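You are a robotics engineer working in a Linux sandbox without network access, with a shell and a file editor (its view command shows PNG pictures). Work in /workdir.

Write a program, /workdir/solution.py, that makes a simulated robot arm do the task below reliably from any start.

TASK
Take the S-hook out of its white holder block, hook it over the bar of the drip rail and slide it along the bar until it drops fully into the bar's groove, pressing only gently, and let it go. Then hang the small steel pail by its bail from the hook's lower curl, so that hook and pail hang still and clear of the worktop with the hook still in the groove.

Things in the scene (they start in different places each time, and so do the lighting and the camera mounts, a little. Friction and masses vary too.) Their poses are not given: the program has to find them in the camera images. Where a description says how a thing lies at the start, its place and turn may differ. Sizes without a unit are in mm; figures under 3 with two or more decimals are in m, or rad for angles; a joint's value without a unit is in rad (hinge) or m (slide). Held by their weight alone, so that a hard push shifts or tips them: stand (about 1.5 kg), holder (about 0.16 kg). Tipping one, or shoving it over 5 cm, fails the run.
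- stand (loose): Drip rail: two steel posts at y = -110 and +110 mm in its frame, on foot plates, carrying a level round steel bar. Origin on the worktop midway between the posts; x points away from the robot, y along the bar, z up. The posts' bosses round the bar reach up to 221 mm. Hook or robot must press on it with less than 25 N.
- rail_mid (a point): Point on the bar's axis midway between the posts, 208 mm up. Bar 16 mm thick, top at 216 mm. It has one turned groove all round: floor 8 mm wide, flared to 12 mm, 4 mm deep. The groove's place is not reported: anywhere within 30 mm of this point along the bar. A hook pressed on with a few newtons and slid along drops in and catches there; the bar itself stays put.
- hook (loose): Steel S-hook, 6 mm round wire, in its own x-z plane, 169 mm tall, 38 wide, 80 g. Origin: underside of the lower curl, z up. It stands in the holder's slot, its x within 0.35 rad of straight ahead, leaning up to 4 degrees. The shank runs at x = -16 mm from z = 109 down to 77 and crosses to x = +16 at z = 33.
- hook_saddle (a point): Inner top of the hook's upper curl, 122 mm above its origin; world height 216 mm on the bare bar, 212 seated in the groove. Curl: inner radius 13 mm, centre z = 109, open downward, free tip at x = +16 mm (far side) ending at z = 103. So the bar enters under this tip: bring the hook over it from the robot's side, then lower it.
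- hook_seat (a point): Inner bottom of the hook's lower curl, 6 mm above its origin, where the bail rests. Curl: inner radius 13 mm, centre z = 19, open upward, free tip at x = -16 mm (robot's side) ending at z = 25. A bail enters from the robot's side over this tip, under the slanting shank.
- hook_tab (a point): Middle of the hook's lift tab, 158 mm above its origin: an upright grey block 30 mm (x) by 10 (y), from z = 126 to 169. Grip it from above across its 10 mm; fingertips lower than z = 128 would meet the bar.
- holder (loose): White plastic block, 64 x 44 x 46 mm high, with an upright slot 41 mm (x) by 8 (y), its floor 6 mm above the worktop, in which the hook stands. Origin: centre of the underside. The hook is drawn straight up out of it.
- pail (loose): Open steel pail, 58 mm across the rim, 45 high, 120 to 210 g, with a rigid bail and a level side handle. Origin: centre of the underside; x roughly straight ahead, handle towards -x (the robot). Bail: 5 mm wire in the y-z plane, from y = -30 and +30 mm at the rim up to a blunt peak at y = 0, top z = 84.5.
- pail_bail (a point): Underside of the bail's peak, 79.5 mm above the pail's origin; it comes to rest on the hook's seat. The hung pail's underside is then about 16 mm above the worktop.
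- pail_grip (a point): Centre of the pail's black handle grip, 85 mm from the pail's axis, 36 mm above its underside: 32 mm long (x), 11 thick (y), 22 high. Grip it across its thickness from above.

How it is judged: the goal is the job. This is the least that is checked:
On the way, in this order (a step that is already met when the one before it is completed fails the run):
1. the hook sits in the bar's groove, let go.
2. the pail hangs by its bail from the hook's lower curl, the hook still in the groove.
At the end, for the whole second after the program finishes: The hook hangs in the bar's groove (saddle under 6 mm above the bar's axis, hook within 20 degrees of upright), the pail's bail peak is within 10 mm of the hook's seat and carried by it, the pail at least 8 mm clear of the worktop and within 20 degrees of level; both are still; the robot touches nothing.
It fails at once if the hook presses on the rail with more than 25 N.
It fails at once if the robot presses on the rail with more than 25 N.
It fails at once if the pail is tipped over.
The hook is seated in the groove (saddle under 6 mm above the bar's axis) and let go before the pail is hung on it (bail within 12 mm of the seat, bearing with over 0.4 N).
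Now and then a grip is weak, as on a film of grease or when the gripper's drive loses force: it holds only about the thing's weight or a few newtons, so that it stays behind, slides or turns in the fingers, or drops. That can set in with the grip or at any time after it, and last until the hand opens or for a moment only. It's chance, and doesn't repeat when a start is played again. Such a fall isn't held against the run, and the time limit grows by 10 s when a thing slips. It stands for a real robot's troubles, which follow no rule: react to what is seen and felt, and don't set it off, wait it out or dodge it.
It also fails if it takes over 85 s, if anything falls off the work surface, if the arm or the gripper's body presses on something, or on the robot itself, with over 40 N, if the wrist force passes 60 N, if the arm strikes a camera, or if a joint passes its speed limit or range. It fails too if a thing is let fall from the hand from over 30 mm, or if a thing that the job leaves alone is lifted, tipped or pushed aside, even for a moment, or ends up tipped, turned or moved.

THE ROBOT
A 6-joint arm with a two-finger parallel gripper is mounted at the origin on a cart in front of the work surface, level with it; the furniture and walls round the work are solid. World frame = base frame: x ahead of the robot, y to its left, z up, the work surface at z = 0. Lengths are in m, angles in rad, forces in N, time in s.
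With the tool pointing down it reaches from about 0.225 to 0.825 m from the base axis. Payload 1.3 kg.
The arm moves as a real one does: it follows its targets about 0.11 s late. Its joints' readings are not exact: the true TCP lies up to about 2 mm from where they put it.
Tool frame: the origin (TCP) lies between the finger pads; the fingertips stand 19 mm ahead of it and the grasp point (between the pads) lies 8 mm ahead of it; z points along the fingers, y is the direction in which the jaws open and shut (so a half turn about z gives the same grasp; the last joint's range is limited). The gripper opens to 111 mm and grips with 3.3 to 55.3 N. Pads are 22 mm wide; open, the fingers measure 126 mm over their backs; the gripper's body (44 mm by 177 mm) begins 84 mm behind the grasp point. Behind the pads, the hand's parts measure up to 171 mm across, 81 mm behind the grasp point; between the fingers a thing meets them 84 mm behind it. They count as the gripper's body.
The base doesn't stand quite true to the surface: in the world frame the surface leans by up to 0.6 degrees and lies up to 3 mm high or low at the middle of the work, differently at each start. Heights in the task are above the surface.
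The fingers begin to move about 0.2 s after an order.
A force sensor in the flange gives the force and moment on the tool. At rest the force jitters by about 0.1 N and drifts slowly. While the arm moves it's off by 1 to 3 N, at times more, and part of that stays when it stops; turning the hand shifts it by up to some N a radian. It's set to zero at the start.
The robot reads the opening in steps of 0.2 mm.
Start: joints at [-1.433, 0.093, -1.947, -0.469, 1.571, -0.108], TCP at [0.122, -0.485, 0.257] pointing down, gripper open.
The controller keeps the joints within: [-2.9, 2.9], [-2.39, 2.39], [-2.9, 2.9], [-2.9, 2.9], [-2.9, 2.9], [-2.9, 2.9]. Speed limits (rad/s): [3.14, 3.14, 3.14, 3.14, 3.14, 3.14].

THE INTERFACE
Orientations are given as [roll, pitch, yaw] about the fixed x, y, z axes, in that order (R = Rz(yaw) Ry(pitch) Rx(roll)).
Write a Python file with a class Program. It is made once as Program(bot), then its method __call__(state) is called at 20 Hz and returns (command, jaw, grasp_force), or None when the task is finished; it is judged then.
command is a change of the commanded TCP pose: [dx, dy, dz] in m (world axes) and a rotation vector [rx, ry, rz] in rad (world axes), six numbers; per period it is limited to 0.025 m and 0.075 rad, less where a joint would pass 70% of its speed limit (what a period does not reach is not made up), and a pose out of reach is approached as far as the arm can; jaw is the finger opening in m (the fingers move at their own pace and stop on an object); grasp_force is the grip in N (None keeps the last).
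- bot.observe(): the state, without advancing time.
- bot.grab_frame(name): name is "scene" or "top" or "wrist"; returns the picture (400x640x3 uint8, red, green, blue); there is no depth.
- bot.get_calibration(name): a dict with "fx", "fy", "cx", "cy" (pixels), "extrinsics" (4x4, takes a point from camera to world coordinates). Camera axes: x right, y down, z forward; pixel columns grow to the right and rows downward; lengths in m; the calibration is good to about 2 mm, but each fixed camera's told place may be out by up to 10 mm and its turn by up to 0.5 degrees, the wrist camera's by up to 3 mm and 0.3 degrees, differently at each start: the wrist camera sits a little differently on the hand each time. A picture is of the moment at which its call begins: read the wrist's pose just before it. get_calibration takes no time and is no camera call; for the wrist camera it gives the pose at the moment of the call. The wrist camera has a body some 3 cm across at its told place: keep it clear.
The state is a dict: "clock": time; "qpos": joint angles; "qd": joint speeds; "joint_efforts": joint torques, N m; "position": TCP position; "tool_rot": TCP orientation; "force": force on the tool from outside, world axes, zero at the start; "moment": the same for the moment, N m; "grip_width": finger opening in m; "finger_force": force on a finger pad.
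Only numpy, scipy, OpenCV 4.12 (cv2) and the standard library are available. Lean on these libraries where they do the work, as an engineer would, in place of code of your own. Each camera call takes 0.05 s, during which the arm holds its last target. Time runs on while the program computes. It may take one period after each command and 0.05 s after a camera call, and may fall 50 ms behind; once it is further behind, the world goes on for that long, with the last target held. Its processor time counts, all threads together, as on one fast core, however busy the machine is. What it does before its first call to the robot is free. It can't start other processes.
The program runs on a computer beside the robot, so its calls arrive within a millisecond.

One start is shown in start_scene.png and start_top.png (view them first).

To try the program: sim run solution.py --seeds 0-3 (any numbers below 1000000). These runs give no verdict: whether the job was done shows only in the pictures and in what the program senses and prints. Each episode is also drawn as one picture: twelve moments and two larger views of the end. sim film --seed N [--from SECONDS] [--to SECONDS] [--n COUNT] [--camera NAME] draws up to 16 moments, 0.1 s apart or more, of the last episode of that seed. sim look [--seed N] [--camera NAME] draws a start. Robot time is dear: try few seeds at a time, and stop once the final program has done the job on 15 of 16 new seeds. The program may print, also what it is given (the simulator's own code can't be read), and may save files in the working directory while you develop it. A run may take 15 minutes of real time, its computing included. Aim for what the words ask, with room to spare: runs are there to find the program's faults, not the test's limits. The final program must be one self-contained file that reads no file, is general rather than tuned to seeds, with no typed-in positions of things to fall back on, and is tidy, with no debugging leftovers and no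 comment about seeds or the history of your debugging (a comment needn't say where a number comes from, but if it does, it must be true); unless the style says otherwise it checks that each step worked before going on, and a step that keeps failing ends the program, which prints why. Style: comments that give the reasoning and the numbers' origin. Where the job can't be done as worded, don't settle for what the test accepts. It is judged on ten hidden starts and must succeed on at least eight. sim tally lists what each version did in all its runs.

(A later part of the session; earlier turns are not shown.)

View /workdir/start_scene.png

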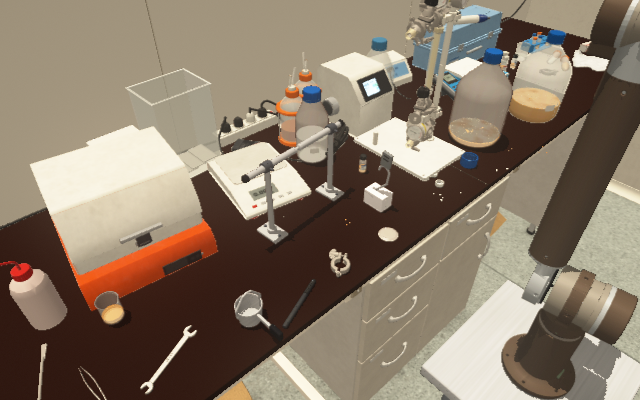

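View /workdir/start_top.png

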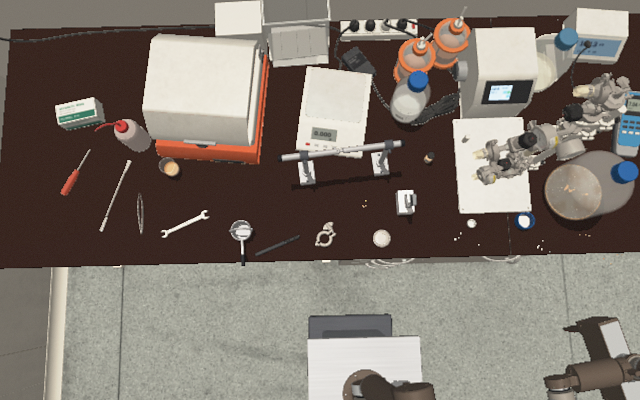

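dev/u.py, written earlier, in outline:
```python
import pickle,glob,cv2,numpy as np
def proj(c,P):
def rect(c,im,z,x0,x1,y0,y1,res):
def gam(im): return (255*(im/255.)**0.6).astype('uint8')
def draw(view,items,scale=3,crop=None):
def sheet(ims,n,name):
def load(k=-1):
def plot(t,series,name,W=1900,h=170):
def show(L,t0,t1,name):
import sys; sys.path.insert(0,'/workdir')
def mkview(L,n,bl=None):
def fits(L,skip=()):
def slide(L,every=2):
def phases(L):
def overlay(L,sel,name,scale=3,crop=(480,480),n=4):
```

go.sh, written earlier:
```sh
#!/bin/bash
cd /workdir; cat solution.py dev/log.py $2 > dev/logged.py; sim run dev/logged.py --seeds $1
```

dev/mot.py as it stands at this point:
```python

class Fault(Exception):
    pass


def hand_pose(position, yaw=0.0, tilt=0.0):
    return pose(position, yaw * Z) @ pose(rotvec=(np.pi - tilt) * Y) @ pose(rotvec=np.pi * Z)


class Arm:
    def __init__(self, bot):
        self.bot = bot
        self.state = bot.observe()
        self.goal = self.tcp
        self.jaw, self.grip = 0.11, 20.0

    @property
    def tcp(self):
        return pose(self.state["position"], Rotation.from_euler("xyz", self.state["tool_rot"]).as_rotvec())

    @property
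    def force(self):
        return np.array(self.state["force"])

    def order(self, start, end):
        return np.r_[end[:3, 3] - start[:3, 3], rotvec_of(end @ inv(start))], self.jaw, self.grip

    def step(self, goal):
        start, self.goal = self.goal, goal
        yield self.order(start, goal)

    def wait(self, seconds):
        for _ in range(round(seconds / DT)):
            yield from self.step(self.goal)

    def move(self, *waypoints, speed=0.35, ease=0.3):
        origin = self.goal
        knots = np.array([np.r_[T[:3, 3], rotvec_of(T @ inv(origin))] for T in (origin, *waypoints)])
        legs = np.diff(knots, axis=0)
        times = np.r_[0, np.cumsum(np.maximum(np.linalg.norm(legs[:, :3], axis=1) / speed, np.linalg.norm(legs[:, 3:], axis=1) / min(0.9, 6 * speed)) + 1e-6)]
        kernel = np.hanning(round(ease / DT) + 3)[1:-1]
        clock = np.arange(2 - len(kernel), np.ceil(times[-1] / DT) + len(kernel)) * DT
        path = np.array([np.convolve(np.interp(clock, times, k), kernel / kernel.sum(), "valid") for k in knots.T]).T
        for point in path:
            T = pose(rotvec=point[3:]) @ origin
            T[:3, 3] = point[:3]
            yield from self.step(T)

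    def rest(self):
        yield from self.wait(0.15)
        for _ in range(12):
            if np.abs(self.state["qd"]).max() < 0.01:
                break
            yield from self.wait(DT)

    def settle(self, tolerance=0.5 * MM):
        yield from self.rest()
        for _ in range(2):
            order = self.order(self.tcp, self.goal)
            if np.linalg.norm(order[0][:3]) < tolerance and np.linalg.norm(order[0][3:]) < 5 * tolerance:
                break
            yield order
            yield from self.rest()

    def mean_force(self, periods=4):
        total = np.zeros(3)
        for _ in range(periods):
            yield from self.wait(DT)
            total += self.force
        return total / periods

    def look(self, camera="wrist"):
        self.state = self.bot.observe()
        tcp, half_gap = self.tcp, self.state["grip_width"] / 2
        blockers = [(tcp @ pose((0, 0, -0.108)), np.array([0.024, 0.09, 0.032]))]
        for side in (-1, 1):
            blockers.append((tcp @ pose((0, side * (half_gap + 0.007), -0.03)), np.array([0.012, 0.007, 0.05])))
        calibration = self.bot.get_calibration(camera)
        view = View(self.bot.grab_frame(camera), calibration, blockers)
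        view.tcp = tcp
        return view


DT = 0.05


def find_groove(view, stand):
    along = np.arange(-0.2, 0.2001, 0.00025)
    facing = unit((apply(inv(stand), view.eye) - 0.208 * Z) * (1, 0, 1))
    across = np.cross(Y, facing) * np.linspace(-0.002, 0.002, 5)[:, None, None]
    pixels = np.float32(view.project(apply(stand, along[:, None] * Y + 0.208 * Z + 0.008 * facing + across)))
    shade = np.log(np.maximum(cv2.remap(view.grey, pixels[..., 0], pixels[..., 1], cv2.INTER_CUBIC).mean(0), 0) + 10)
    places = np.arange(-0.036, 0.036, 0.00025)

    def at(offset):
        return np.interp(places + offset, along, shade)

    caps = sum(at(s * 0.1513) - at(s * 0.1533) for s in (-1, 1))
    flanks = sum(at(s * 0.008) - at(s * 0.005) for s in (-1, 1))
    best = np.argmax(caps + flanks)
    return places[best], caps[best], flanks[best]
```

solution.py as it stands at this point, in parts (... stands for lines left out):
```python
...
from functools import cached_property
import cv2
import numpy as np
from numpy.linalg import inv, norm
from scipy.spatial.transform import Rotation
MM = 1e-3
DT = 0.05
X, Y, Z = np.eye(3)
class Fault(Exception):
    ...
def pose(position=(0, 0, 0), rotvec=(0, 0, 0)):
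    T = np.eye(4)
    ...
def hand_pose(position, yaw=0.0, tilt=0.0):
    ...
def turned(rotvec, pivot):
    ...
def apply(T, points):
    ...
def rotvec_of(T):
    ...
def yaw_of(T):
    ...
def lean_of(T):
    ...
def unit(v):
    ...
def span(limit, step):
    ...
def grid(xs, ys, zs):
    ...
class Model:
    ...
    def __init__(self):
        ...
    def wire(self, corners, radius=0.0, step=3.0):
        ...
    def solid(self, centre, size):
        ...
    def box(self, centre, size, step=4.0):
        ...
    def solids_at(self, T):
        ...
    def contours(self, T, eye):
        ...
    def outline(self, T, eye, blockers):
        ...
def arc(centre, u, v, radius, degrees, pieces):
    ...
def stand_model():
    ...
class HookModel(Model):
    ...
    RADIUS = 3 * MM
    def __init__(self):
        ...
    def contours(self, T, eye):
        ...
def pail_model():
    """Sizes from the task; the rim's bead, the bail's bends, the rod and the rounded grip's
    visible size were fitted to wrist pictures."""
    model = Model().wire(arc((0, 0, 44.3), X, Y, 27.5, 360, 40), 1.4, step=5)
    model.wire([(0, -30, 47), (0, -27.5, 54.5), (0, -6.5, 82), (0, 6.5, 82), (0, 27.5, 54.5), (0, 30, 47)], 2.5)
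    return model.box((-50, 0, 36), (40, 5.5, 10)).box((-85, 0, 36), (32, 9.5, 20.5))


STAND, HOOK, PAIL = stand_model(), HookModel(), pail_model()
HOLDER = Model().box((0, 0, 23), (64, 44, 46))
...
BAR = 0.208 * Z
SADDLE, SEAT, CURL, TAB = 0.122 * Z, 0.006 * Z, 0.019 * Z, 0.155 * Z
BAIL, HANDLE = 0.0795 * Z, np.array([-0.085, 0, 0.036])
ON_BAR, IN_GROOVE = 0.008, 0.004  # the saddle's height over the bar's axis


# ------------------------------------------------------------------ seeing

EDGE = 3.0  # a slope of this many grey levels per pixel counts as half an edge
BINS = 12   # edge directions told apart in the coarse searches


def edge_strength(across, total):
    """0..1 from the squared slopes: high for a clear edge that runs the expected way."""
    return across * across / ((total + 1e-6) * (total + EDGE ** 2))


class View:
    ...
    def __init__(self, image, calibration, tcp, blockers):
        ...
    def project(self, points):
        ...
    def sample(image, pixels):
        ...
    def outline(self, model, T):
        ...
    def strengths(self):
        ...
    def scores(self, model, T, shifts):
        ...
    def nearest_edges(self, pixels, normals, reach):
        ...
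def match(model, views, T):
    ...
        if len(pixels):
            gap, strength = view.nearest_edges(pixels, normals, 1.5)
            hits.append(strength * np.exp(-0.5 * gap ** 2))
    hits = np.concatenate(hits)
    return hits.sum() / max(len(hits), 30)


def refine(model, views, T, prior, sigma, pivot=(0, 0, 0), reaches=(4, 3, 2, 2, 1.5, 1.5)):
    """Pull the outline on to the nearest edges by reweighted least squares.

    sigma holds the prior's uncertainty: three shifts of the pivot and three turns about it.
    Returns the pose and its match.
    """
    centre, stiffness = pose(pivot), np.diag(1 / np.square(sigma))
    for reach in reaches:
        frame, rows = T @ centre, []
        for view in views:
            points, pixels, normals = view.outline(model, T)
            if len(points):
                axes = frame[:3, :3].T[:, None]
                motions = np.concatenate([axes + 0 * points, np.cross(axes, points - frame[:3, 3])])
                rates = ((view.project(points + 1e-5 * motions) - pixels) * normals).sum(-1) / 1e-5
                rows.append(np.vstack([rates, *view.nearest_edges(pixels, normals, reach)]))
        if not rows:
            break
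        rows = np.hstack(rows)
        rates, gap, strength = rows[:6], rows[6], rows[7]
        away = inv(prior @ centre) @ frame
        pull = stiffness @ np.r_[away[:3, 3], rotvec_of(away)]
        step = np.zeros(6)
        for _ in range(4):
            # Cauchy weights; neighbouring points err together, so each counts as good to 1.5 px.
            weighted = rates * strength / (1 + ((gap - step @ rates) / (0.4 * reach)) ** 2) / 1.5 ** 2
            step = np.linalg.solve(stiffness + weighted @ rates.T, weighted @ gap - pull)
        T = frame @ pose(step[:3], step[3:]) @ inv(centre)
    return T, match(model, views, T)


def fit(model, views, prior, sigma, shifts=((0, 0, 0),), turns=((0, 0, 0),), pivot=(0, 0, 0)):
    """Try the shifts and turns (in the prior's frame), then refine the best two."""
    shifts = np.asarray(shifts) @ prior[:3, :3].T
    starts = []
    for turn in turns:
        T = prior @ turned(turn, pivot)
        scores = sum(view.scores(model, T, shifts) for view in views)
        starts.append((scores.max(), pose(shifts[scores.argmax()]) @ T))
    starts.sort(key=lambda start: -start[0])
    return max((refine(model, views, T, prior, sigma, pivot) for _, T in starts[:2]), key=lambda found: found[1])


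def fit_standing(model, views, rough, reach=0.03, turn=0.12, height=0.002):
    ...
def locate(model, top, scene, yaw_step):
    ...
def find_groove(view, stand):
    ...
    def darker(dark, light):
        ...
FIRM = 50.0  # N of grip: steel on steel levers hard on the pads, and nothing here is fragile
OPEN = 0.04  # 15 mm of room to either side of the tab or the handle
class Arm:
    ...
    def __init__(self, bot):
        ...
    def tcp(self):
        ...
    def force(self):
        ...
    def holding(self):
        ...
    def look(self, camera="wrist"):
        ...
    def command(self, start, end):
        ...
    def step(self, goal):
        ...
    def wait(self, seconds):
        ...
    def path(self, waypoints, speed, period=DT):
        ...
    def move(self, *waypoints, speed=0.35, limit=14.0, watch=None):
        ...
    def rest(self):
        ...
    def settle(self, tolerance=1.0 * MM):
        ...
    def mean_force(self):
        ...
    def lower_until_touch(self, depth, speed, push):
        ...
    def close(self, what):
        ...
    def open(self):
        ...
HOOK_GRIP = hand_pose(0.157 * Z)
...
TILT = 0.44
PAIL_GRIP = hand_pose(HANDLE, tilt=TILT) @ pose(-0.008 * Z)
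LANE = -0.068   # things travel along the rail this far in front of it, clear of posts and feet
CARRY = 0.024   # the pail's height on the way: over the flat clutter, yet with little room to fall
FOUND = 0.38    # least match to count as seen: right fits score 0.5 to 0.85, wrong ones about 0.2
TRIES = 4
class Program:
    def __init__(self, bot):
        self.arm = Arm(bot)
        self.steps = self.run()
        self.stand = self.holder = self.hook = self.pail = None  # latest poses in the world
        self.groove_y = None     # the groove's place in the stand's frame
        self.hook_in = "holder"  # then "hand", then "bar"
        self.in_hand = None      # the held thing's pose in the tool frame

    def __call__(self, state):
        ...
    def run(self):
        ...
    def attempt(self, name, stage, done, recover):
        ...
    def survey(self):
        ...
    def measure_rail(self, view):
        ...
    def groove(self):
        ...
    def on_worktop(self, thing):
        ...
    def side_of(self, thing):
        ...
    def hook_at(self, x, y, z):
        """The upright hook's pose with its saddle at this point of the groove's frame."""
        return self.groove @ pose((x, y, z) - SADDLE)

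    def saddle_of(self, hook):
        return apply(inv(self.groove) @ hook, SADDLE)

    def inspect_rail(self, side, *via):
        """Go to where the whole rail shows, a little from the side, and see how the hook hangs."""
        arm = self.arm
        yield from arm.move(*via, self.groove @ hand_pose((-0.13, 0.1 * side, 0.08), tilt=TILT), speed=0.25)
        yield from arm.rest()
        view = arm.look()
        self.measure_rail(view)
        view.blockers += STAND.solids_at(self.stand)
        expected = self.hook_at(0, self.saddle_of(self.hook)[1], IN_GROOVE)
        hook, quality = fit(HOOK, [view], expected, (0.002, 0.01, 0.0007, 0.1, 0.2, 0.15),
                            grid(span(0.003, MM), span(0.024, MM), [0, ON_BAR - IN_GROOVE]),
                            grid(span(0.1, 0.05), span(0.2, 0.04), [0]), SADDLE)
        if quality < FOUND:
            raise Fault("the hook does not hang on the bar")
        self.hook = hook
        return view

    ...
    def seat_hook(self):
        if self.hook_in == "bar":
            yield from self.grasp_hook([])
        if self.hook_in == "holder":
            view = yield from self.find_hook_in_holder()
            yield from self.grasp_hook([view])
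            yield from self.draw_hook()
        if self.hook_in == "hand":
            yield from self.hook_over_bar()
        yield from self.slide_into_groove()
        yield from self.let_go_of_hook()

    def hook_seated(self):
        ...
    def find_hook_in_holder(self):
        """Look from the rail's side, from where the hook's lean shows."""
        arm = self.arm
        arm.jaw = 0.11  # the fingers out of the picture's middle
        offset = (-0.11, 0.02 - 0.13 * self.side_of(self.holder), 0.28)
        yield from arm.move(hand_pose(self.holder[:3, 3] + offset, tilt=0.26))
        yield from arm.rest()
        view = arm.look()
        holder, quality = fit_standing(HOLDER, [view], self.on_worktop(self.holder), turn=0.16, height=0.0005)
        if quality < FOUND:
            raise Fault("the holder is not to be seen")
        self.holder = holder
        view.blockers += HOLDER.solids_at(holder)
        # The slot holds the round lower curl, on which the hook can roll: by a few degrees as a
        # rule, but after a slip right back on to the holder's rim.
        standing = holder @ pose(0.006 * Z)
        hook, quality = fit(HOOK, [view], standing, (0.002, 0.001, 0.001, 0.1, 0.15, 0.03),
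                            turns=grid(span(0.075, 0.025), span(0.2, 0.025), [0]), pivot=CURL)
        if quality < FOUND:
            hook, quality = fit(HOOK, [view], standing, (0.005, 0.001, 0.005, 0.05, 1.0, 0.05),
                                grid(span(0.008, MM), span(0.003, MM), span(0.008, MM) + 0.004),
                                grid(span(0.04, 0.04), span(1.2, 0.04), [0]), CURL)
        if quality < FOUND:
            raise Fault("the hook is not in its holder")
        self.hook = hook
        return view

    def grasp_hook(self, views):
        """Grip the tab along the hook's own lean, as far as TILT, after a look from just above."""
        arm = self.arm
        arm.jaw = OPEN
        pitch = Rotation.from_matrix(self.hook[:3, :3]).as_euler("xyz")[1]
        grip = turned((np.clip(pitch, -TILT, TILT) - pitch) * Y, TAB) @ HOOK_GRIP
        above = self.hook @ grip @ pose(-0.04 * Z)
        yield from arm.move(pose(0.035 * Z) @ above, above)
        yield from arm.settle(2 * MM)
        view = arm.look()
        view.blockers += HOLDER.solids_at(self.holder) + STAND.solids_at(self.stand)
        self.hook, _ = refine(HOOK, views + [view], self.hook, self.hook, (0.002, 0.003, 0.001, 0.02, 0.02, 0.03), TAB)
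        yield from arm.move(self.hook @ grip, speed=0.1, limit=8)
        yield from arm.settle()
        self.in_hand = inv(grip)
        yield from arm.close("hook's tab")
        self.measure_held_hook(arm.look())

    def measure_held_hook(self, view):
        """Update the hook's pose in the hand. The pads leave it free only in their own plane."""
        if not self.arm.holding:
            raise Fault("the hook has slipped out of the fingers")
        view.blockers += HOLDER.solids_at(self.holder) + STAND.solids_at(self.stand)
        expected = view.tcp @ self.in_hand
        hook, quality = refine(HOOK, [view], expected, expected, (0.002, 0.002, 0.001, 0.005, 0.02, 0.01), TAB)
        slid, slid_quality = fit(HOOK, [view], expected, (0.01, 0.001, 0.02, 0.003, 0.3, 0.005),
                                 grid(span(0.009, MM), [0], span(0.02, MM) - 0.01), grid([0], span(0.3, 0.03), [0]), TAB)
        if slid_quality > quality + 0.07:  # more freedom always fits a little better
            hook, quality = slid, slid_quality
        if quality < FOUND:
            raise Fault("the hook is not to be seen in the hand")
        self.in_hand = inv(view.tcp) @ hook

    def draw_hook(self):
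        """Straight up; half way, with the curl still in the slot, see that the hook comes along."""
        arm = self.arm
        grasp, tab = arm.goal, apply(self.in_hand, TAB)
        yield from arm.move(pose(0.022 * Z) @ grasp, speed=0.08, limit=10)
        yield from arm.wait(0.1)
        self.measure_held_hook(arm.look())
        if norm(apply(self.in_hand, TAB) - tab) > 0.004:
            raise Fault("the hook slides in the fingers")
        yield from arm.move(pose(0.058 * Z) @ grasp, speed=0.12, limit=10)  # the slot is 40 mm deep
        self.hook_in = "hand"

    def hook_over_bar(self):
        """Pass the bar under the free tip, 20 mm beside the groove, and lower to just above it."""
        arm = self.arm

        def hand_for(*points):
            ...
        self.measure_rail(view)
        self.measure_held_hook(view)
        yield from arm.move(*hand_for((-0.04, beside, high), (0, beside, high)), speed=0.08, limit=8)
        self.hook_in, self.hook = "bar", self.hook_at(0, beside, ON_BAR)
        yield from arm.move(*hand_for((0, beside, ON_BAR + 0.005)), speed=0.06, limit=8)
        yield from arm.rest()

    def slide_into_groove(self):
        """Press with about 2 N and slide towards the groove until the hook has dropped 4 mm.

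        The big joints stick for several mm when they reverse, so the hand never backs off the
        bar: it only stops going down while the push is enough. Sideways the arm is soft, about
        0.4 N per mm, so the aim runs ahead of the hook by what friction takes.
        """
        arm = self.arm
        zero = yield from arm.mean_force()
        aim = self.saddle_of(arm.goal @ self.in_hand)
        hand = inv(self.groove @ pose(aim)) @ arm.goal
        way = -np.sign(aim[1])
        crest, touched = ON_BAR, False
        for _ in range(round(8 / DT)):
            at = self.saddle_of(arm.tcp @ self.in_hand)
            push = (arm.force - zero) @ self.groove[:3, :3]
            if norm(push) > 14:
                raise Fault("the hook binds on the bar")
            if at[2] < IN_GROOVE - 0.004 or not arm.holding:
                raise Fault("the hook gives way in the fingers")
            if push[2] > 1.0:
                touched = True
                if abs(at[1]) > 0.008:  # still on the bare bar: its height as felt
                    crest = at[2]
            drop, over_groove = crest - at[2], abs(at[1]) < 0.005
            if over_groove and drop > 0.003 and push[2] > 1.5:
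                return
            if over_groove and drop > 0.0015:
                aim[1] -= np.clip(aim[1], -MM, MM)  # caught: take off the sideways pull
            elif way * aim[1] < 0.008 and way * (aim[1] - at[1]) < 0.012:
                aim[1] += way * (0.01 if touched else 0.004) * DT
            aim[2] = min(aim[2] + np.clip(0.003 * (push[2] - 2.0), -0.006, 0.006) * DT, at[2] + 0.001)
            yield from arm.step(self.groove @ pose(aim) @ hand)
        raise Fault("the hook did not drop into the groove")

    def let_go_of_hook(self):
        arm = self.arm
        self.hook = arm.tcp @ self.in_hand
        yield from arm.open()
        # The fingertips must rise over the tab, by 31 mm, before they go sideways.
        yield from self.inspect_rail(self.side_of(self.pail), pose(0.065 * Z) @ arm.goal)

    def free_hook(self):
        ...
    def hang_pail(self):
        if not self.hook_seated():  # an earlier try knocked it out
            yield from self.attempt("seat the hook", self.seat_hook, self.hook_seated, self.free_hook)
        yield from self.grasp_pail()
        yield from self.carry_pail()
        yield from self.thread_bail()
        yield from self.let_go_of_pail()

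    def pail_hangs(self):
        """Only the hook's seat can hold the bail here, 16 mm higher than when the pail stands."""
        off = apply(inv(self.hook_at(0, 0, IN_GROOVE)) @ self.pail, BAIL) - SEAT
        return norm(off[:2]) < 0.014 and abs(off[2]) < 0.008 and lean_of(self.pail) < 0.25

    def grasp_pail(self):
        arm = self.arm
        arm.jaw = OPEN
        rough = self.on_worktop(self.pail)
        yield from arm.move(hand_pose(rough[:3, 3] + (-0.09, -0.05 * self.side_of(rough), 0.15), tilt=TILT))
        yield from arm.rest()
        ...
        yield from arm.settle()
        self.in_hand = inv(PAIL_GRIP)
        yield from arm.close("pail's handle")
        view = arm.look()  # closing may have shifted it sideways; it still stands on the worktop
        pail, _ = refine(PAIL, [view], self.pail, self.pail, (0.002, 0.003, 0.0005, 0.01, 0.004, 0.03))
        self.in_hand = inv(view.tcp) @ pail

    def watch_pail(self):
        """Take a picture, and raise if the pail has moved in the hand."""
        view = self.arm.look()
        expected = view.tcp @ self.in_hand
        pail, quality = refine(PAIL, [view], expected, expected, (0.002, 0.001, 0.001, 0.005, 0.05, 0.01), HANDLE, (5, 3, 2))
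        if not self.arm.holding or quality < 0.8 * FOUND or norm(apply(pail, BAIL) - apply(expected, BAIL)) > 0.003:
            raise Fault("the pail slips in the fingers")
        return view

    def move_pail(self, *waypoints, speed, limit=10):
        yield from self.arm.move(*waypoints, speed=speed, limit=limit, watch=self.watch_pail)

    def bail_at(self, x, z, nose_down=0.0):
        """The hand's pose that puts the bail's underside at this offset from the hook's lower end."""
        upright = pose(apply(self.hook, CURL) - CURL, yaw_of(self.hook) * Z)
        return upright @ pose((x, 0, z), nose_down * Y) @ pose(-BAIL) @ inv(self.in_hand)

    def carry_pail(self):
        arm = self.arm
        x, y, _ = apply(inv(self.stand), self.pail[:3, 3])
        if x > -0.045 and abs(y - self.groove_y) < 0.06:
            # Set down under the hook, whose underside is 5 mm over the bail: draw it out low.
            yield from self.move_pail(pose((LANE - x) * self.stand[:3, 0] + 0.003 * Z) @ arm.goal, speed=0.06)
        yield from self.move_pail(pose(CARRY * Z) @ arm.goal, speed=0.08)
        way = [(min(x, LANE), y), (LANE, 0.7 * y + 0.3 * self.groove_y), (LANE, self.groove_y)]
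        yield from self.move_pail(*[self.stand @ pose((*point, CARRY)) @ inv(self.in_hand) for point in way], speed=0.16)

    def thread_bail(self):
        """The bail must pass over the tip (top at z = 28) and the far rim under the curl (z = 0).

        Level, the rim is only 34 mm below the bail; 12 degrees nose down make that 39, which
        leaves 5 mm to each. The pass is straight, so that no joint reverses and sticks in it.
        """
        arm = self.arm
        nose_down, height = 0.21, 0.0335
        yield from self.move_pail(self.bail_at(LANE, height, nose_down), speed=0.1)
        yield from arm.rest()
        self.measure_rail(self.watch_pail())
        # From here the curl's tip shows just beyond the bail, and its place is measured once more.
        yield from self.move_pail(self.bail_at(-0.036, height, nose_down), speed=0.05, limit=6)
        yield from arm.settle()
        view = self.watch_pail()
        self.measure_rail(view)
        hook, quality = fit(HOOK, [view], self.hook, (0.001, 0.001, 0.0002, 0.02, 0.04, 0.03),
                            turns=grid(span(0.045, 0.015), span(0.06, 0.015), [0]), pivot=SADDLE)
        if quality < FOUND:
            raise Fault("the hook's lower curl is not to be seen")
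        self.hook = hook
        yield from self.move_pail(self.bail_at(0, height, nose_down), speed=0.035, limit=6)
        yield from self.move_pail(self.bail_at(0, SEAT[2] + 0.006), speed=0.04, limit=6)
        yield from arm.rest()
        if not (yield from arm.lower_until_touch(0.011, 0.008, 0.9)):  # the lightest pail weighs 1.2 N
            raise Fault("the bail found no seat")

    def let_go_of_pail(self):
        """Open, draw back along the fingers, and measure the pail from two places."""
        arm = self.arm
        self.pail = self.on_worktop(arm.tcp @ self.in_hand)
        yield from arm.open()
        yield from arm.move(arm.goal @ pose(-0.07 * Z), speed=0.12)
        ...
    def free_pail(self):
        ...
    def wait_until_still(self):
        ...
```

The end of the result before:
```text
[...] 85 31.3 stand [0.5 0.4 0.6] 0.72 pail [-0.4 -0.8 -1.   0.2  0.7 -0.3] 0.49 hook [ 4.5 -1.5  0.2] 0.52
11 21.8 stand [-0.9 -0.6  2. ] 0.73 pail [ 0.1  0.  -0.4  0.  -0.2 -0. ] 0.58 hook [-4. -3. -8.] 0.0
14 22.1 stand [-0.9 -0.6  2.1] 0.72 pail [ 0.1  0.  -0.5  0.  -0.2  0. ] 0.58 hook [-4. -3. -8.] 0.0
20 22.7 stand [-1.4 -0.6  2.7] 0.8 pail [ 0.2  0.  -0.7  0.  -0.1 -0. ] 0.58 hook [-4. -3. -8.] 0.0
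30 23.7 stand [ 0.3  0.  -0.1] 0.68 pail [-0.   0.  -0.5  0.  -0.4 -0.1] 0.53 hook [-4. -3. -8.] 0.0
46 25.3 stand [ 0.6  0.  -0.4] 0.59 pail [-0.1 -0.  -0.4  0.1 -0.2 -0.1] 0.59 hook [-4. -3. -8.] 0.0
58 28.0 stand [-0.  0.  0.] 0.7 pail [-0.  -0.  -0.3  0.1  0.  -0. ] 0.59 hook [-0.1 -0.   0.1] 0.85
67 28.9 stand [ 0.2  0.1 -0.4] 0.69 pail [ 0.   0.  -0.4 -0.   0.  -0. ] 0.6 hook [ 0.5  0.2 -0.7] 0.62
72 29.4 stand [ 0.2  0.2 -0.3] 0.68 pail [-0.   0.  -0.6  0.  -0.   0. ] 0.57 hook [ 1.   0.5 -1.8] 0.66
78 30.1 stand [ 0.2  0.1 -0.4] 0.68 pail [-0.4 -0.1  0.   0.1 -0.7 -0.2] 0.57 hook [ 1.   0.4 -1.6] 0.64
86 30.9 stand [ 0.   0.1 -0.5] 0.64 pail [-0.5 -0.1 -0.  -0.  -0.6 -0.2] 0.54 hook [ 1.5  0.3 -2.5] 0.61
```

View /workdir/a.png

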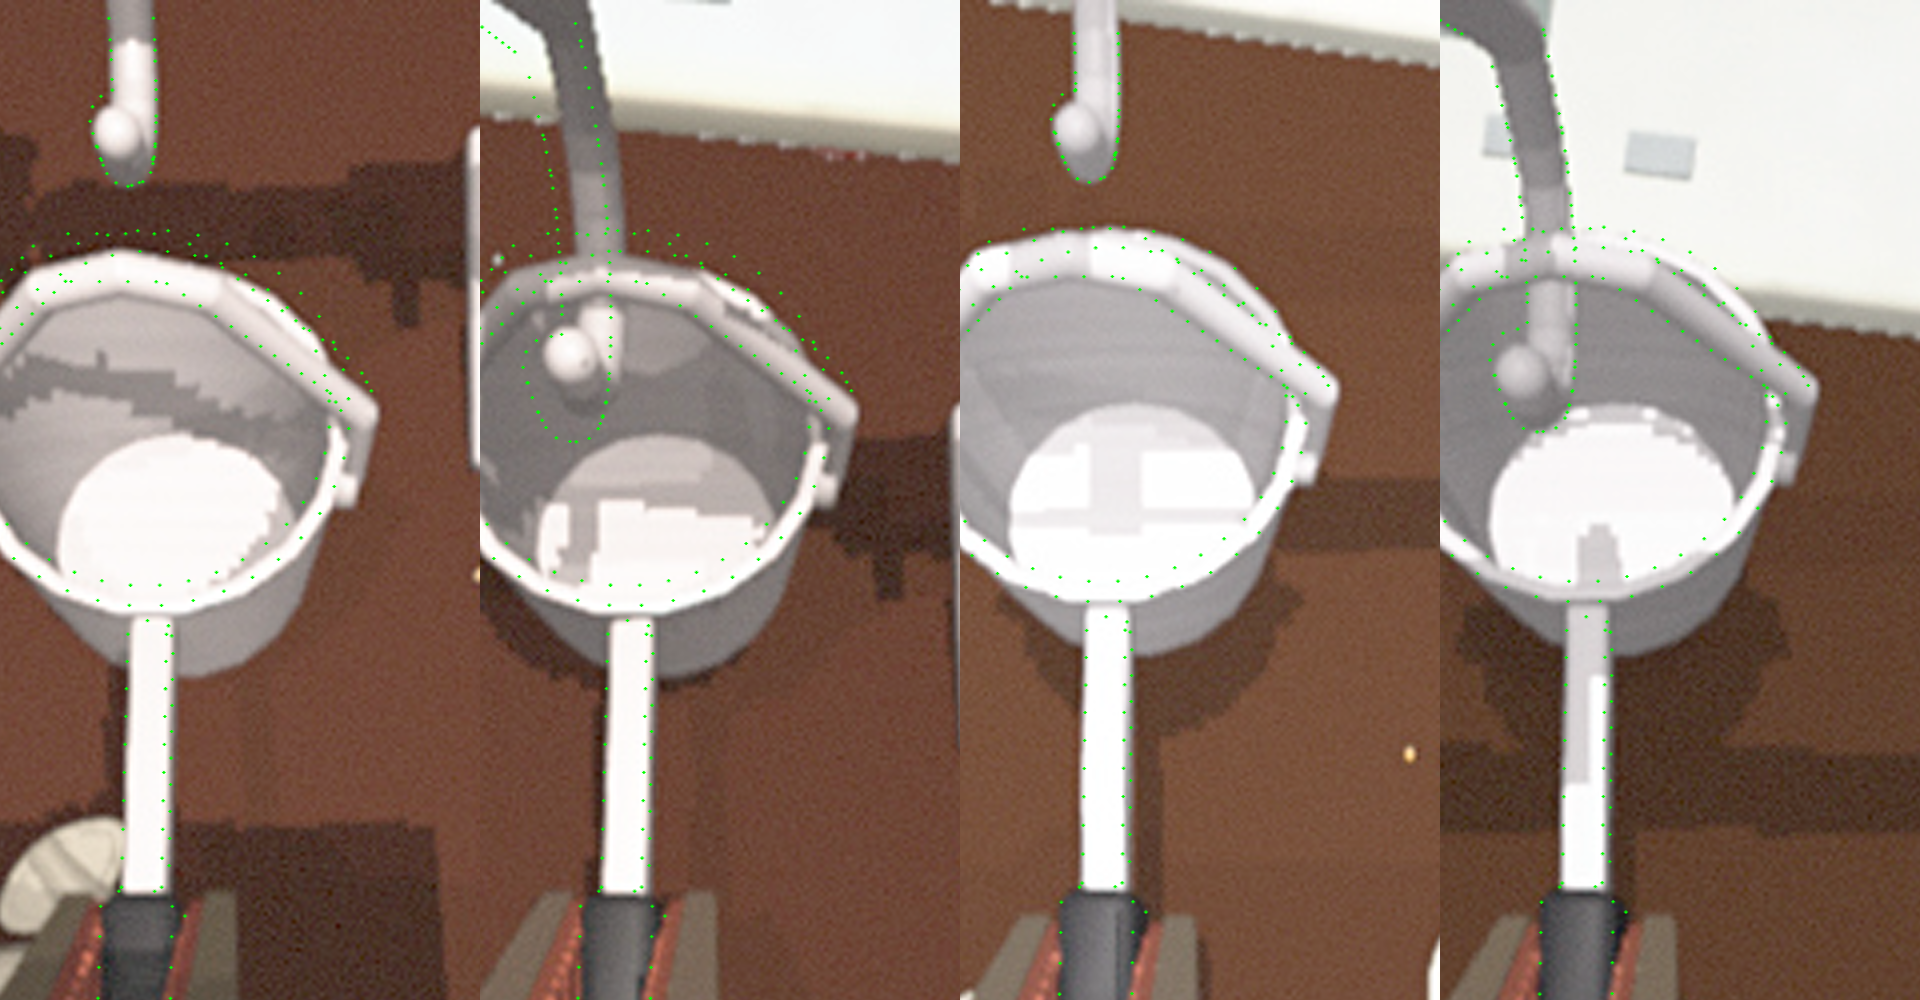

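```bash
cd /workdir/dev; cat > tw.py <<'E'
from u import *
from solution import *
import time
def mk(p):
    m = Model().wire(arc((0, 0, p['rz']), X, Y, p['rr'], 360, 40), p['rw'], step=5)
    h=[(0,30,46),(0,p['ky'],p['kz']),(0,p['my'],p['mz'])]
    m.wire(h+[(0,0,82)]+[(0,-y,z) for _,y,z in h[::-1]],2.5)
    return m.box((-50, 0, 36), (40, p['hw'], p['hh'])).box((-85, 0, 36), (32, p['gw'], p['gh']))
p=dict(rz=44.3,rr=27.5,rw=1.4,ky=28,kz=54.5,my=10,mz=79,hw=5.5,hh=10,gw=9.5,gh=20.5)
D=[]
for k in (-7,-5,-4,-3,-2,-1):
    L=load(k)
    G=[f for f in L['fits'] if f[1]=='grasp_pail'][:3]
    for n in G[1][3]: D.append([mkview(L,n),G[1][4]])
    D.append([mkview(L,G[2][3][0]),G[2][4]])
for it in range(4):
    m=mk(p)
    for d in D: d[1]=refine(m,[d[0]],d[1],d[1],(.002,.002,.0004,.002,.002,.01),reaches=(2,1.5,1.5))[0]
    for k in p:
        c=[(np.mean([match(mm,[v],T) for v,T in D]),d) for d in np.array([-1,-.5,0,.5,1])*(.3 if k=='rw' else 1) for mm in [mk({**p,k:p[k]+d})]];p[k]+=max(c)[1]
    print({k:round(float(x),1) for k,x in p.items()},max(c)[0],np.mean([match(PAIL,[v],T) for v,T in D]))
m=mk(p)
for k in (-7,-5,-4,-3,-2,-1):
    L=load(k);W=[f for f in L['fits'] if f[1]=='watch_pail'][:75];g=[f for f in L['fits'] if f[1]=='grasp_pail'][2]
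    v=mkview(L,g[3][0]);ih=inv(v.tcp)@refine(m,[v],g[4],g[4],(0.002, 0.003, 0.0005, 0.01, 0.004, 0.03))[0];o=[];t=0
    for f in W:
        if f[0]>g[0]+9.5: break
        v=mkview(L,f[3][0]);e=v.tcp@ih;t0=time.time()
        P,q=fit(m,[v],e,(0.001, 0.001, 0.0005, 0.005, 0.1, 0.01),turns=grid([0],span(.07,.01)+.05,[0]),pivot=HANDLE);t=time.time()-t0
        o.append(((apply(inv(e)@P,BAIL)-BAIL)[2]*1e3,q*100))
    print(k,round(t,3),np.array(o)[::2].T)
E
OMP_NUM_THREADS=1 python3 tw.py
```

```text
{'rz': 44.3, 'rr': 27.5, 'rw': 1.4, 'ky': 27.0, 'kz': 54.5, 'my': 9.5, 'mz': 79.0, 'hw': 6.0, 'hh': 9.0, 'gw': 9.5, 'gh': 21.5} 0.6249464657438555 0.6217822231259135
{'rz': 44.3, 'rr': 27.5, 'rw': 1.4, 'ky': 27.0, 'kz': 54.5, 'my': 9.0, 'mz': 79.5, 'hw': 6.0, 'hh': 8.0, 'gw': 9.0, 'gh': 21.5} 0.6312541634997365 0.6258903078520686
{'rz': 44.3, 'rr': 27.5, 'rw': 1.4, 'ky': 27.0, 'kz': 54.5, 'my': 9.0, 'mz': 79.5, 'hw': 6.0, 'hh': 7.0, 'gw': 9.0, 'gh': 21.5} 0.6358854167107886 0.6268972925539609
{'rz': 44.3, 'rr': 27.5, 'rw': 1.4, 'ky': 27.0, 'kz': 54.5, 'my': 9.0, 'mz': 79.5, 'hw': 6.0, 'hh': 6.0, 'gw': 9.0, 'gh': 21.0} 0.6383487347921514 0.6254024858821694
-7 0.055 [[-0.4 -0.4 -0.6 -0.6 -0.6 -0.7 -0.6 -0.5 -0.3 -0.2 -0.4 -0.7 -0.7 -0.5 -0.7 -0.7 -0.7 -0.7 -0.8 -0.6 -0.8 -0.6 -0.8 -0.8 -0.8 -0.8 -0.8 -0.8 -0.8 -0.9 -1.2 -1.1 -0.7
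  -0.5 -0.5 -0.2  0.3 -0.8]
 [58.4 59.2 59.6 58.3 55.8 58.4 59.1 59.1 58.3 57.9 59.1 55.2 54.9 56.3 54.6 59.6 57.  57.6 57.7 58.2 57.2 59.5 57.5 57.7 58.1 56.2 57.3 57.4 56.4 56.7 56.  53.1 48.6
  46.7 47.3 48.2 49.3 49.4]]
-5 0.052 [[-0.1  0.  -0.1 -0.1 -0.2 -0.2 -0.2 -0.2  0.2 -0.2 -0.5 -0.5 -0.5 -0.6 -0.5 -0.3 -0.3 -0.7]
 [62.4 63.3 62.3 62.8 62.4 62.3 62.6 61.1 59.1 60.6 60.6 60.7 60.6 61.  61.2 62.6 61.9 60.6]]
-4 0.052 [[-0.2 -0.2 -0.3 -0.3 -0.4 -0.3 -0.3 -0.3 -0.3 -0.3 -0.4 -0.1 -0.  -0.2 -0.5 -0.6 -0.5 -0.3 -0.3 -0.2 -0.3]
 [60.1 60.1 60.  58.9 60.1 60.  60.2 60.6 59.7 59.6 59.9 57.7 55.3 53.6 58.8 59.2 58.9 59.7 60.5 60.8 60.3]]
-3 0.053 [[ 0.  -0.2 -0.3 -0.4 -0.5 -0.4 -0.5 -0.4 -0.4 -0.2 -0.   0.1 -0.1 -0.1 -0.3 -0.1 -0.1 -0.  -0.1]
 [57.9 55.7 56.5 56.9 56.8 57.5 57.1 55.8 57.1 59.  58.8 58.9 60.6 60.6 59.  58.8 60.2 59.5 59.8]]
-2 0.048 [[ 0.   0.2 -5.8 -5.7 -5.7 -5.7 -5.9 -6.  -6.1 -6.1 -6.2 -6.  -6.  -6.2 -6.  -6.  -5.9 -5.9 -6.  -6.1 -6.2 -6.2 -6.1 -6.1 -6.  -6.  -6.1 -6.2 -6.4 -6.5 -6.5 -6.2 -6.4
  -6.2 -6.3 -6.4 -6.1]
 [63.7 62.6 62.1 61.9 62.  59.4 63.6 61.3 58.9 58.4 59.9 62.7 60.8 61.4 60.9 61.2 59.5 59.1 59.4 60.9 59.8 59.7 59.9 59.4 59.4 60.  60.1 57.9 59.2 58.6 58.  56.9 56.2
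  56.5 56.4 58.7 58.8]]
-1 0.048 [[-0.1 -0.3 -0.4 -0.4 -0.5 -0.5 -0.5 -0.5 -0.5 -0.1 -0.3 -0.2 -0.3 -0.3 -0.3 -0.1 -0.1 -0.2 -0.1 -0.3 -0.  -0.3 -0.2 -0.2 -0.3 -0.4 -0.3 -0.1 -0.  -0.  -0.5 -0.3 -0.4
   0.3 -0.1  0.2  0.1  0.2]
 [58.7 57.9 57.9 58.3 58.4 58.5 58.  56.6 55.3 54.3 56.2 58.7 58.6 58.1 58.  60.7 60.9 60.3 59.8 60.1 60.6 61.1 59.4 60.1 59.9 58.7 59.2 60.2 59.6 59.  56.5 55.9 54.8
  56.9 55.2 55.1 56.  54.9]]
```

```bash
cd /workdir; python3 - <<'E'
s=open('solution.py').read()
def rep(a,b):
    global s
    assert s.count(a)==1,(s.count(a),a)
    s=s.replace(a,b)
def between(a,b,new):
    global s
    i=s.index(a);j=s.index(b,i) if b else len(s)
    s=s[:i]+new+s[j:]
rep('''    model.wire([(0, -30, 47), (0, -27.5, 54.5), (0, -6.5, 82), (0, 6.5, 82), (0, 27.5, 54.5), (0, 30, 47)], 2.5)
    return model.box((-50, 0, 36), (40, 5.5, 10)).box((-85, 0, 36), (32, 9.5, 20.5))''','''    for side in (-1, 1):
        model.wire([(0, side * y, z) for y, z in ((30, 46), (27, 54.5), (9, 79.5), (0, 82))], 2.5)
    return model.box((-50, 0, 36), (40, 6, 9)).box((-85, 0, 36), (32, 9.5, 21))''')
rep('''def refine(model, views, T, prior, sigma, pivot=(0, 0, 0), reaches=(4, 3, 2, 2, 1.5, 1.5)):''','''def refine(model, views, T, prior, sigma, pivot=(0, 0, 0), reaches=REACHES):''')
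rep('''BINS = 12   # edge directions told apart in the coarse searches
''','''BINS = 12   # edge directions told apart in the coarse searches
REACHES = (4, 3, 2, 2, 1.5, 1.5)  # pixels within which edges are sought, round by round
''')
rep("turns=((0, 0, 0),), pivot=(0, 0, 0)):","turns=((0, 0, 0),), pivot=(0, 0, 0), reaches=REACHES):")
rep("    return max((refine(model, views, T, prior, sigma, pivot) for _, T in starts[:2]), key=lambda found: found[1])",
"    found = [refine(model, views, T, prior, sigma, pivot, reaches) for _, T in starts[:2]]\n    return max(found, key=lambda entry: entry[1])")
rep("turn=0.16, height=0.0005)","turn=0.16, height=0.001)")
rep("        self.hook, _ = refine(HOOK, views + [view], self.hook, self.hook, (0.002, 0.003, 0.001, 0.02, 0.02, 0.03), TAB)",
"        self.hook, _ = fit(HOOK, views + [view], self.hook, (0.002, 0.003, 0.0015, 0.02, 0.02, 0.03), NEAR, pivot=TAB)")
rep("TRIES = 4\n","NEAR = grid(span(0.003, MM), span(0.002, MM), span(0.004, MM))  # shifts for a second look\nTRIES = 4\n")
between('    def measure_held_hook','    def draw_hook','''    def measure_held_hook(self, view):
        """Update the hook's pose in the hand, and return whether it has slid or turned.

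        The camera looks nearly along the hook, so that a few mm of height are noise: a slip
        must show as a move of tab or curl in the picture (4 pixels are about 4 mm).
        """
        if not self.arm.holding:
            raise Fault("the hook has slipped out of the fingers")
        view.blockers += HOLDER.solids_at(self.holder) + STAND.solids_at(self.stand)
        expected = view.tcp @ self.in_hand
        hook, quality = fit(HOOK, [view], expected, (0.002, 0.002, 0.002, 0.005, 0.02, 0.01), NEAR, pivot=TAB)
        # The pads leave it free only in their own plane.
        loose, loose_quality = fit(HOOK, [view], expected, (0.01, 0.001, 0.02, 0.003, 0.3, 0.005),
                                   grid(span(0.009, MM), [0], span(0.02, MM) - 0.01), grid([0], span(0.3, 0.03), [0]), TAB)

        def moved(T):
            return norm(view.project(apply(T, [TAB, CURL])) - view.project(apply(expected, [TAB, CURL])), axis=1).max() > 4

        if moved(loose) and loose_quality > quality + 0.05:
            hook, quality = loose, loose_quality
        if quality < FOUND:
            raise Fault("the hook is not to be seen in the hand")
        self.in_hand = inv(view.tcp) @ hook
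        return moved(hook)

''')
rep("        grasp, tab = arm.goal, apply(self.in_hand, TAB)\n","        grasp = arm.goal\n")
rep('''        self.measure_held_hook(arm.look())
        if norm(apply(self.in_hand, TAB) - tab) > 0.004:
''','''        if self.measure_held_hook(arm.look()):
''')
rep("            if at[2] < IN_GROOVE - 0.004 or not arm.holding:","            if at[2] < crest - 0.008 or not arm.holding:")
between('    def watch_pail','    def bail_at','''    def watch_pail(self, play=0.003):
        """Take a picture and update the pail's pose in the hand; its weight turns it nose down
        if the grip weakens. Raises if the bail is more than play from where the move planned it."""
        view = self.arm.look()
        pail, quality = fit(PAIL, [view], view.tcp @ self.in_hand, (0.001, 0.001, 0.0005, 0.005, 0.1, 0.01),
                            turns=grid([0], np.arange(-0.02, 0.11, 0.01), [0]), pivot=HANDLE, reaches=(2, 1.5, 1.5))
        self.seen_in_hand = inv(view.tcp) @ pail
        sag = norm(apply(self.seen_in_hand, BAIL) - apply(self.in_hand, BAIL))
        if not self.arm.holding or quality < 0.8 * FOUND or sag > play:
            raise Fault("the pail slips in the fingers")
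        return view

    def move_pail(self, *waypoints, speed, play=0.007):
        """Move under watch. A small slip is allowed for in the next move."""
        yield from self.arm.move(*waypoints, speed=speed, limit=8, watch=lambda: self.watch_pail(play))
        if norm(apply(self.seen_in_hand, BAIL) - apply(self.in_hand, BAIL)) > 1.5 * MM:
            self.in_hand = self.seen_in_hand

''')
rep("        self.in_hand = None      # the held thing's pose in the tool frame\n","        self.in_hand = None      # the held thing's pose in the tool frame, as the moves assume it\n        self.seen_in_hand = None  # the pail's, as last seen\n")
rep("nose_down), speed=0.05, limit=6)","nose_down), speed=0.05)")
rep("speed=0.035, limit=6)","speed=0.035, play=0.004)")
rep("speed=0.04, limit=6)","speed=0.04)")
rep("        yield from self.move_pail(pose(CARRY * Z) @ arm.goal, speed=0.08)\n","        yield from self.move_pail(pose(CARRY * Z) @ arm.goal, speed=0.08)\n")
open('solution.py','w').write(s)
E
cat > dev/sm.py <<'E'
from u import *
import solution as S
for k in sys.argv[1:]:
    L=load(int(k) if k[0]=='-' else k);print('==',k,'end',round(L['steps'][-1][0]['clock'],1))
    st=[s for s in L['steps'] if 'slide_into_groove' in s[3]]
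    if st:
        z=np.mean([s[0]['force'] for s in st[1:5]],0);o=[]
        for s in st[4:]:
            T=S.pose(s[0]['position'],S.Rotation.from_euler('xyz',s[0]['tool_rot']).as_rotvec());o.append(np.r_[S.apply(S.inv(s[4])@T@s[5],S.SADDLE)*1e3,s[0]['force']-z])
        o=np.array(o);c=o[(o[:,5]>1)&(abs(o[:,1])>8)];print(' crest',np.median(c[:,2]).round(1) if len(c) else None,'end',o[-1,:3],'Fmax',np.linalg.norm(o[:,3:],axis=1).max().round(1),'t',len(o)/20,end=' ')
    thread(L)
    q={}
    for f in L['fits']: q.setdefault(f[1]+f[2][:3],[]).append(f[5])
    print(' minq',{k[:9]+k[-3:]:round(float(min(v)),2) for k,v in q.items()})
    F=[f for f in L['fits'] if f[1] in('inspect_rail','let_go_of_pail')][-2:];print(' final',*[f[6] for f in F])
    Q=np.array([s[0]['qpos'] for s in L['steps']]);w=[s[0]['clock'] for s in L['steps'] if s[1] is not None and s[1][1]==0 and s[0]['grip_width']<.012 and s[0]['finger_force']<30]
    W=np.array([f[6][4] for f in L['fits'] if f[1]=='watch_pail'] or [0])
    print(' qmin',Q[:,2:4].min(0).round(2).tolist(),'weak',w[:1]+w[-1:],'pailpitch',W.min().round(1),W.max().round(1))
E
dev/go.sh 8-15 | grep -v drawn; cd dev; python3 sm.py 9776.04 -8 -7 -6 -5 -4 -3 -2 -1
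```

```text
seed 8: ran (49.05 s, 1.2 s of it while the program computed)
  peaks (forces smoothed over 0.04 s; joint_speed as a share of its limit): {'wrist_N': 3.91, 'joint_speed': 0.51}
  printed:
    At 23.6 s, trying to hang the pail: the pail slips in the fingers.
    Done: the hook hangs in the groove and carries the pail.
    log 0174.24
seed 9: ran (40.71 s, 1.06 s of it while the program computed)
  peaks (forces smoothed over 0.04 s; joint_speed as a share of its limit): {'wrist_N': 3.3, 'joint_speed': 0.53}
  printed:
    Done: the hook hangs in the groove and carries the pail.
    log 0160.56
seed 10: ran (39.72 s, 1.22 s of it while the program computed)
  peaks (forces smoothed over 0.04 s; joint_speed as a share of its limit): {'wrist_N': 4.88, 'joint_speed': 0.46}
  printed:
    Done: the hook hangs in the groove and carries the pail.
    log 0059.27
seed 11: ran (39.83 s, 0.97 s of it while the program computed)
  peaks (forces smoothed over 0.04 s; joint_speed as a share of its limit): {'wrist_N': 3.81, 'joint_speed': 0.47}
  printed:
    Done: the hook hangs in the groove and carries the pail.
    log 0114.32
seed 12: ran (38.65 s, 0.9 s of it while the program computed)
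  peaks (forces smoothed over 0.04 s; joint_speed as a share of its limit): {'wrist_N': 7.18, 'joint_speed': 0.46}
  printed:
    Done: the hook hangs in the groove and carries the pail.
    log 0204.04
seed 13: ran (39.81 s, 0.96 s of it while the program computed)
  peaks (forces smoothed over 0.04 s; joint_speed as a share of its limit): {'wrist_N': 4.32, 'joint_speed': 0.46}
  printed:
    Done: the hook hangs in the groove and carries the pail.
    log 0263.47
seed 14: ran (54.51 s, 1.36 s of it while the program computed)
  peaks (forces smoothed over 0.04 s; joint_speed as a share of its limit): {'wrist_N': 6.28, 'joint_speed': 0.46}
  printed:
    At 27.5 s, trying to hang the pail: the pail slips in the fingers.
    Done: the hook hangs in the groove and carries the pail.
    log 0342.81
seed 15: ran (66.61 s, 0.96 s of it while the program computed)
  peaks (forces smoothed over 0.04 s; joint_speed as a share of its limit): {'wrist_N': 8.2, 'joint_speed': 0.49}
  printed:
    At 21.8 s, trying to seat the hook: the hook did not drop into the groove.
    At 36.0 s, trying to seat the hook: the hook did not drop into the groove.
    At 49.5 s, trying to seat the hook: the hook did not drop into the groove.
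    At 63.0 s, trying to seat the hook: the hook did not drop into the groove.
    Stopped: could not seat the hook in 4 tries.
    log 0286.34
8 run
== 9776.04 end 37.2
 crest 9.2 end [1.4 0.2 5.5] Fmax 4.9 t 3.05 pass [-27.2   1.4  36.4] [-20.9   2.5  34.3] [-13.9   1.2  33.1] [-6.9  0.3 32.9] end [ 1.  -0.2 12.7]
 minq {'surveySTASTA': 0.8, 'find_hookHOL': 0.73, 'find_hookHOO': 0.59, 'grasp_hooHOO': 0.61, 'measure_hHOO': 0.65, 'measure_rSTA': 0.69, 'inspect_rHOO': 0.68, 'grasp_paiPAI': 0.61, 'watch_paiPAI': 0.47, 'thread_baHOO': 0.83, 'let_go_ofPAI': 0.56}
 final [ 1.2  0.5  4.   0.1  2.1 -1.6] [  -0.9   -0.4 -109.9    1.7   -4.7    3.1]
 qmin [-2.62, -2.2] weak [] pailpitch -0.1 1.3
== -8 end 38.2
 crest 8.1 end [1.  1.4 4.4] Fmax 5.6 t 3.05 pass [-27.2   1.   36.8] [-20.7   0.6  34.7] [-13.9   0.3  33.5] [-7.   0.2 33.3] end [1.9 0.2 4.7]
 minq {'surveySTASTA': 0.77, 'find_hookHOL': 0.73, 'find_hookHOO': 0.68, 'grasp_hooHOO': 0.68, 'measure_hHOO': 0.54, 'measure_rSTA': 0.6, 'inspect_rHOO': 0.61, 'grasp_paiPAI': 0.57, 'watch_paiPAI': 0.51, 'thread_baHOO': 0.85, 'let_go_ofPAI': 0.55}
 final [ 1.7  2.1  4.   0.4  0.9 -0.2] [  -0.1    2.1 -111.8    0.3   -3.3    1.8]
 qmin [-2.57, -2.13] weak [] pailpitch 0.0 1.4
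== -7 end 38.4
 crest 7.8 end [ 1.4 -0.6  4. ] Fmax 4.1 t 3.3 pass [-26.4   0.2  34.7] [-19.8   0.   33. ] [-13.   -0.2  31.9] [-6.  -0.4 31.8] end [ 1.  -0.1  6.7]
 minq {'surveySTASTA': 0.82, 'find_hookHOL': 0.86, 'find_hookHOO': 0.73, 'grasp_hooHOO': 0.72, 'measure_hHOO': 0.74, 'measure_rSTA': 0.71, 'inspect_rHOO': 0.63, 'grasp_paiPAI': 0.6, 'watch_paiPAI': 0.54, 'thread_baHOO': 0.85, 'let_go_ofPAI': 0.59}
 final [ 3.  -0.9  4.2 -0.3  2.1  2.4] [   0.    -2.  -109.2    0.6   -0.1    1.3]
 qmin [-2.68, -2.31] weak [] pailpitch -0.0 0.6
== -6 end 39.2
 crest 9.0 end [ 0.  -0.1  5. ] Fmax 4.3 t 2.8 pass [-26.9  -3.2  36.4] [-20.4  -2.9  34.2] [-13.6  -1.4  33. ] [-6.7 -0.6 32.7] end [ 0.1 -0.5  5.5]
 minq {'surveySTASTA': 0.82, 'find_hookHOL': 0.83, 'find_hookHOO': 0.68, 'grasp_hooHOO': 0.64, 'measure_hHOO': 0.64, 'measure_rSTA': 0.58, 'inspect_rHOO': 0.62, 'grasp_paiPAI': 0.55, 'watch_paiPAI': 0.53, 'thread_baHOO': 0.83, 'let_go_ofPAI': 0.57}
 final [ 0.4 -1.   3.9 -0.4 -0.1  0.8] [   0.    -3.6 -110.8    2.4   -0.2   -0.6]
 qmin [-2.64, -2.2] weak [] pailpitch -0.6 0.5
== -5 end 47.6
 crest 9.2 end [0.9 0.3 5.4] Fmax 5.0 t 3.15 pass [-27.7   1.1  37. ] [-17.8   0.5  34. ] [-14.4   0.3  33.5] [-7.4  0.1 33.3] end [0.2 0.2 6.3]
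 minq {'surveySTASTA': 0.8, 'find_hookHOL': 0.68, 'find_hookHOO': 0.69, 'grasp_hooHOO': 0.59, 'measure_hHOO': 0.54, 'measure_rSTA': 0.58, 'inspect_rHOO': 0.67, 'grasp_paiPAI': 0.59, 'watch_paiPAI': 0.49, 'let_go_ofPAI': 0.6, 'thread_baHOO': 0.8}
 final [ 1.3 -1.   4.1 -0.1  0.8  0.2] [  -0.2   -2.8 -109.7    1.8   -0.2    0.3]
 qmin [-2.57, -2.13] weak [23.325, 24.525] pailpitch -0.7 5.0
== -4 end 37.2
 crest 6.9 end [-0.4 -0.7  2.9] Fmax 8.2 t 2.35 pass [-26.4  -0.4  36. ] [-19.9  -0.4  33.9] [-13.2  -0.3  32.4] [-6.2 -0.2 32. ] end [ 0.1 -0.   6. ]
 minq {'surveySTASTA': 0.82, 'find_hookHOL': 0.72, 'find_hookHOO': 0.7, 'grasp_hooHOO': 0.69, 'measure_hHOO': 0.66, 'measure_rSTA': 0.68, 'inspect_rHOO': 0.65, 'grasp_paiPAI': 0.57, 'watch_paiPAI': 0.53, 'thread_baHOO': 0.85, 'let_go_ofPAI': 0.62}
 final [ 0.2 -1.5  3.9 -0.4 -0.2  0.6] [   0.4   -3.7 -109.1    1.     0.3    0.4]
 qmin [-2.72, -2.33] weak [] pailpitch -0.5 0.1
== -3 end 38.4
 crest 7.5 end [1.  0.9 3.7] Fmax 5.3 t 3.1 pass [-28.1   0.2  37.1] [-18.4   1.1  33.9] [-15.    1.5  33.4] [-4.8  1.1 33.3] end [0.2 0.1 6.2]
 minq {'surveySTASTA': 0.8, 'find_hookHOL': 0.87, 'find_hookHOO': 0.73, 'grasp_hooHOO': 0.67, 'measure_hHOO': 0.6, 'measure_rSTA': 0.69, 'inspect_rHOO': 0.67, 'grasp_paiPAI': 0.57, 'watch_paiPAI': 0.5, 'thread_baHOO': 0.76, 'let_go_ofPAI': 0.54}
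 final [ 1.4  1.1  4.  -0.1  1.2 -0.7] [   0.1    1.4 -109.5   -0.    -0.8   -0.7]
 qmin [-2.51, -2.06] weak [] pailpitch -0.4 1.2
== -2 end 65.1
 crest 5.7 end [  3.2 -10.5   5.9] Fmax 8.0 t 32.6  minq {'surveySTASTA': 0.77, 'find_hookHOL': 0.76, 'find_hookHOO': 0.66, 'grasp_hooHOO': 0.66, 'measure_hHOO': 0.45, 'measure_rSTA': 0.75, 'inspect_rHOO': 0.76}
 final [  2.7 -14.9   4.2   1.    2.    2.3] [  2.4 -10.7   4.1   0.5   1.7   3.5]
 qmin [-2.36, -1.0] weak [] pailpitch 0 0
== -1 end 53.0
 crest 6.8 end [-0.4 -1.7  3.6] Fmax 6.2 t 2.4 pass [-26.4   0.5  36.6] [-19.9   0.   34.3] [-13.1  -0.   32.9] [-6.2  0.3 32.4] end [-0.   0.1  5.9]
 minq {'surveySTASTA': 0.79, 'find_hookHOL': 0.75, 'find_hookHOO': 0.68, 'grasp_hooHOO': 0.7, 'measure_hHOO': 0.72, 'measure_rSTA': 0.62, 'inspect_rHOO': 0.7, 'grasp_paiPAI': 0.55, 'watch_paiPAI': 0.46, 'let_go_ofPAI': 0.57, 'thread_baHOO': 0.83}
 final [ 0.2 -1.3  3.9  0.2 -0.   0.6] [  -0.4   -3.1 -109.3    1.    -0.1   -0.1]
 qmin [-2.67, -2.3] weak [29.1167, 29.8667] pailpitch -0.7 5.9
```

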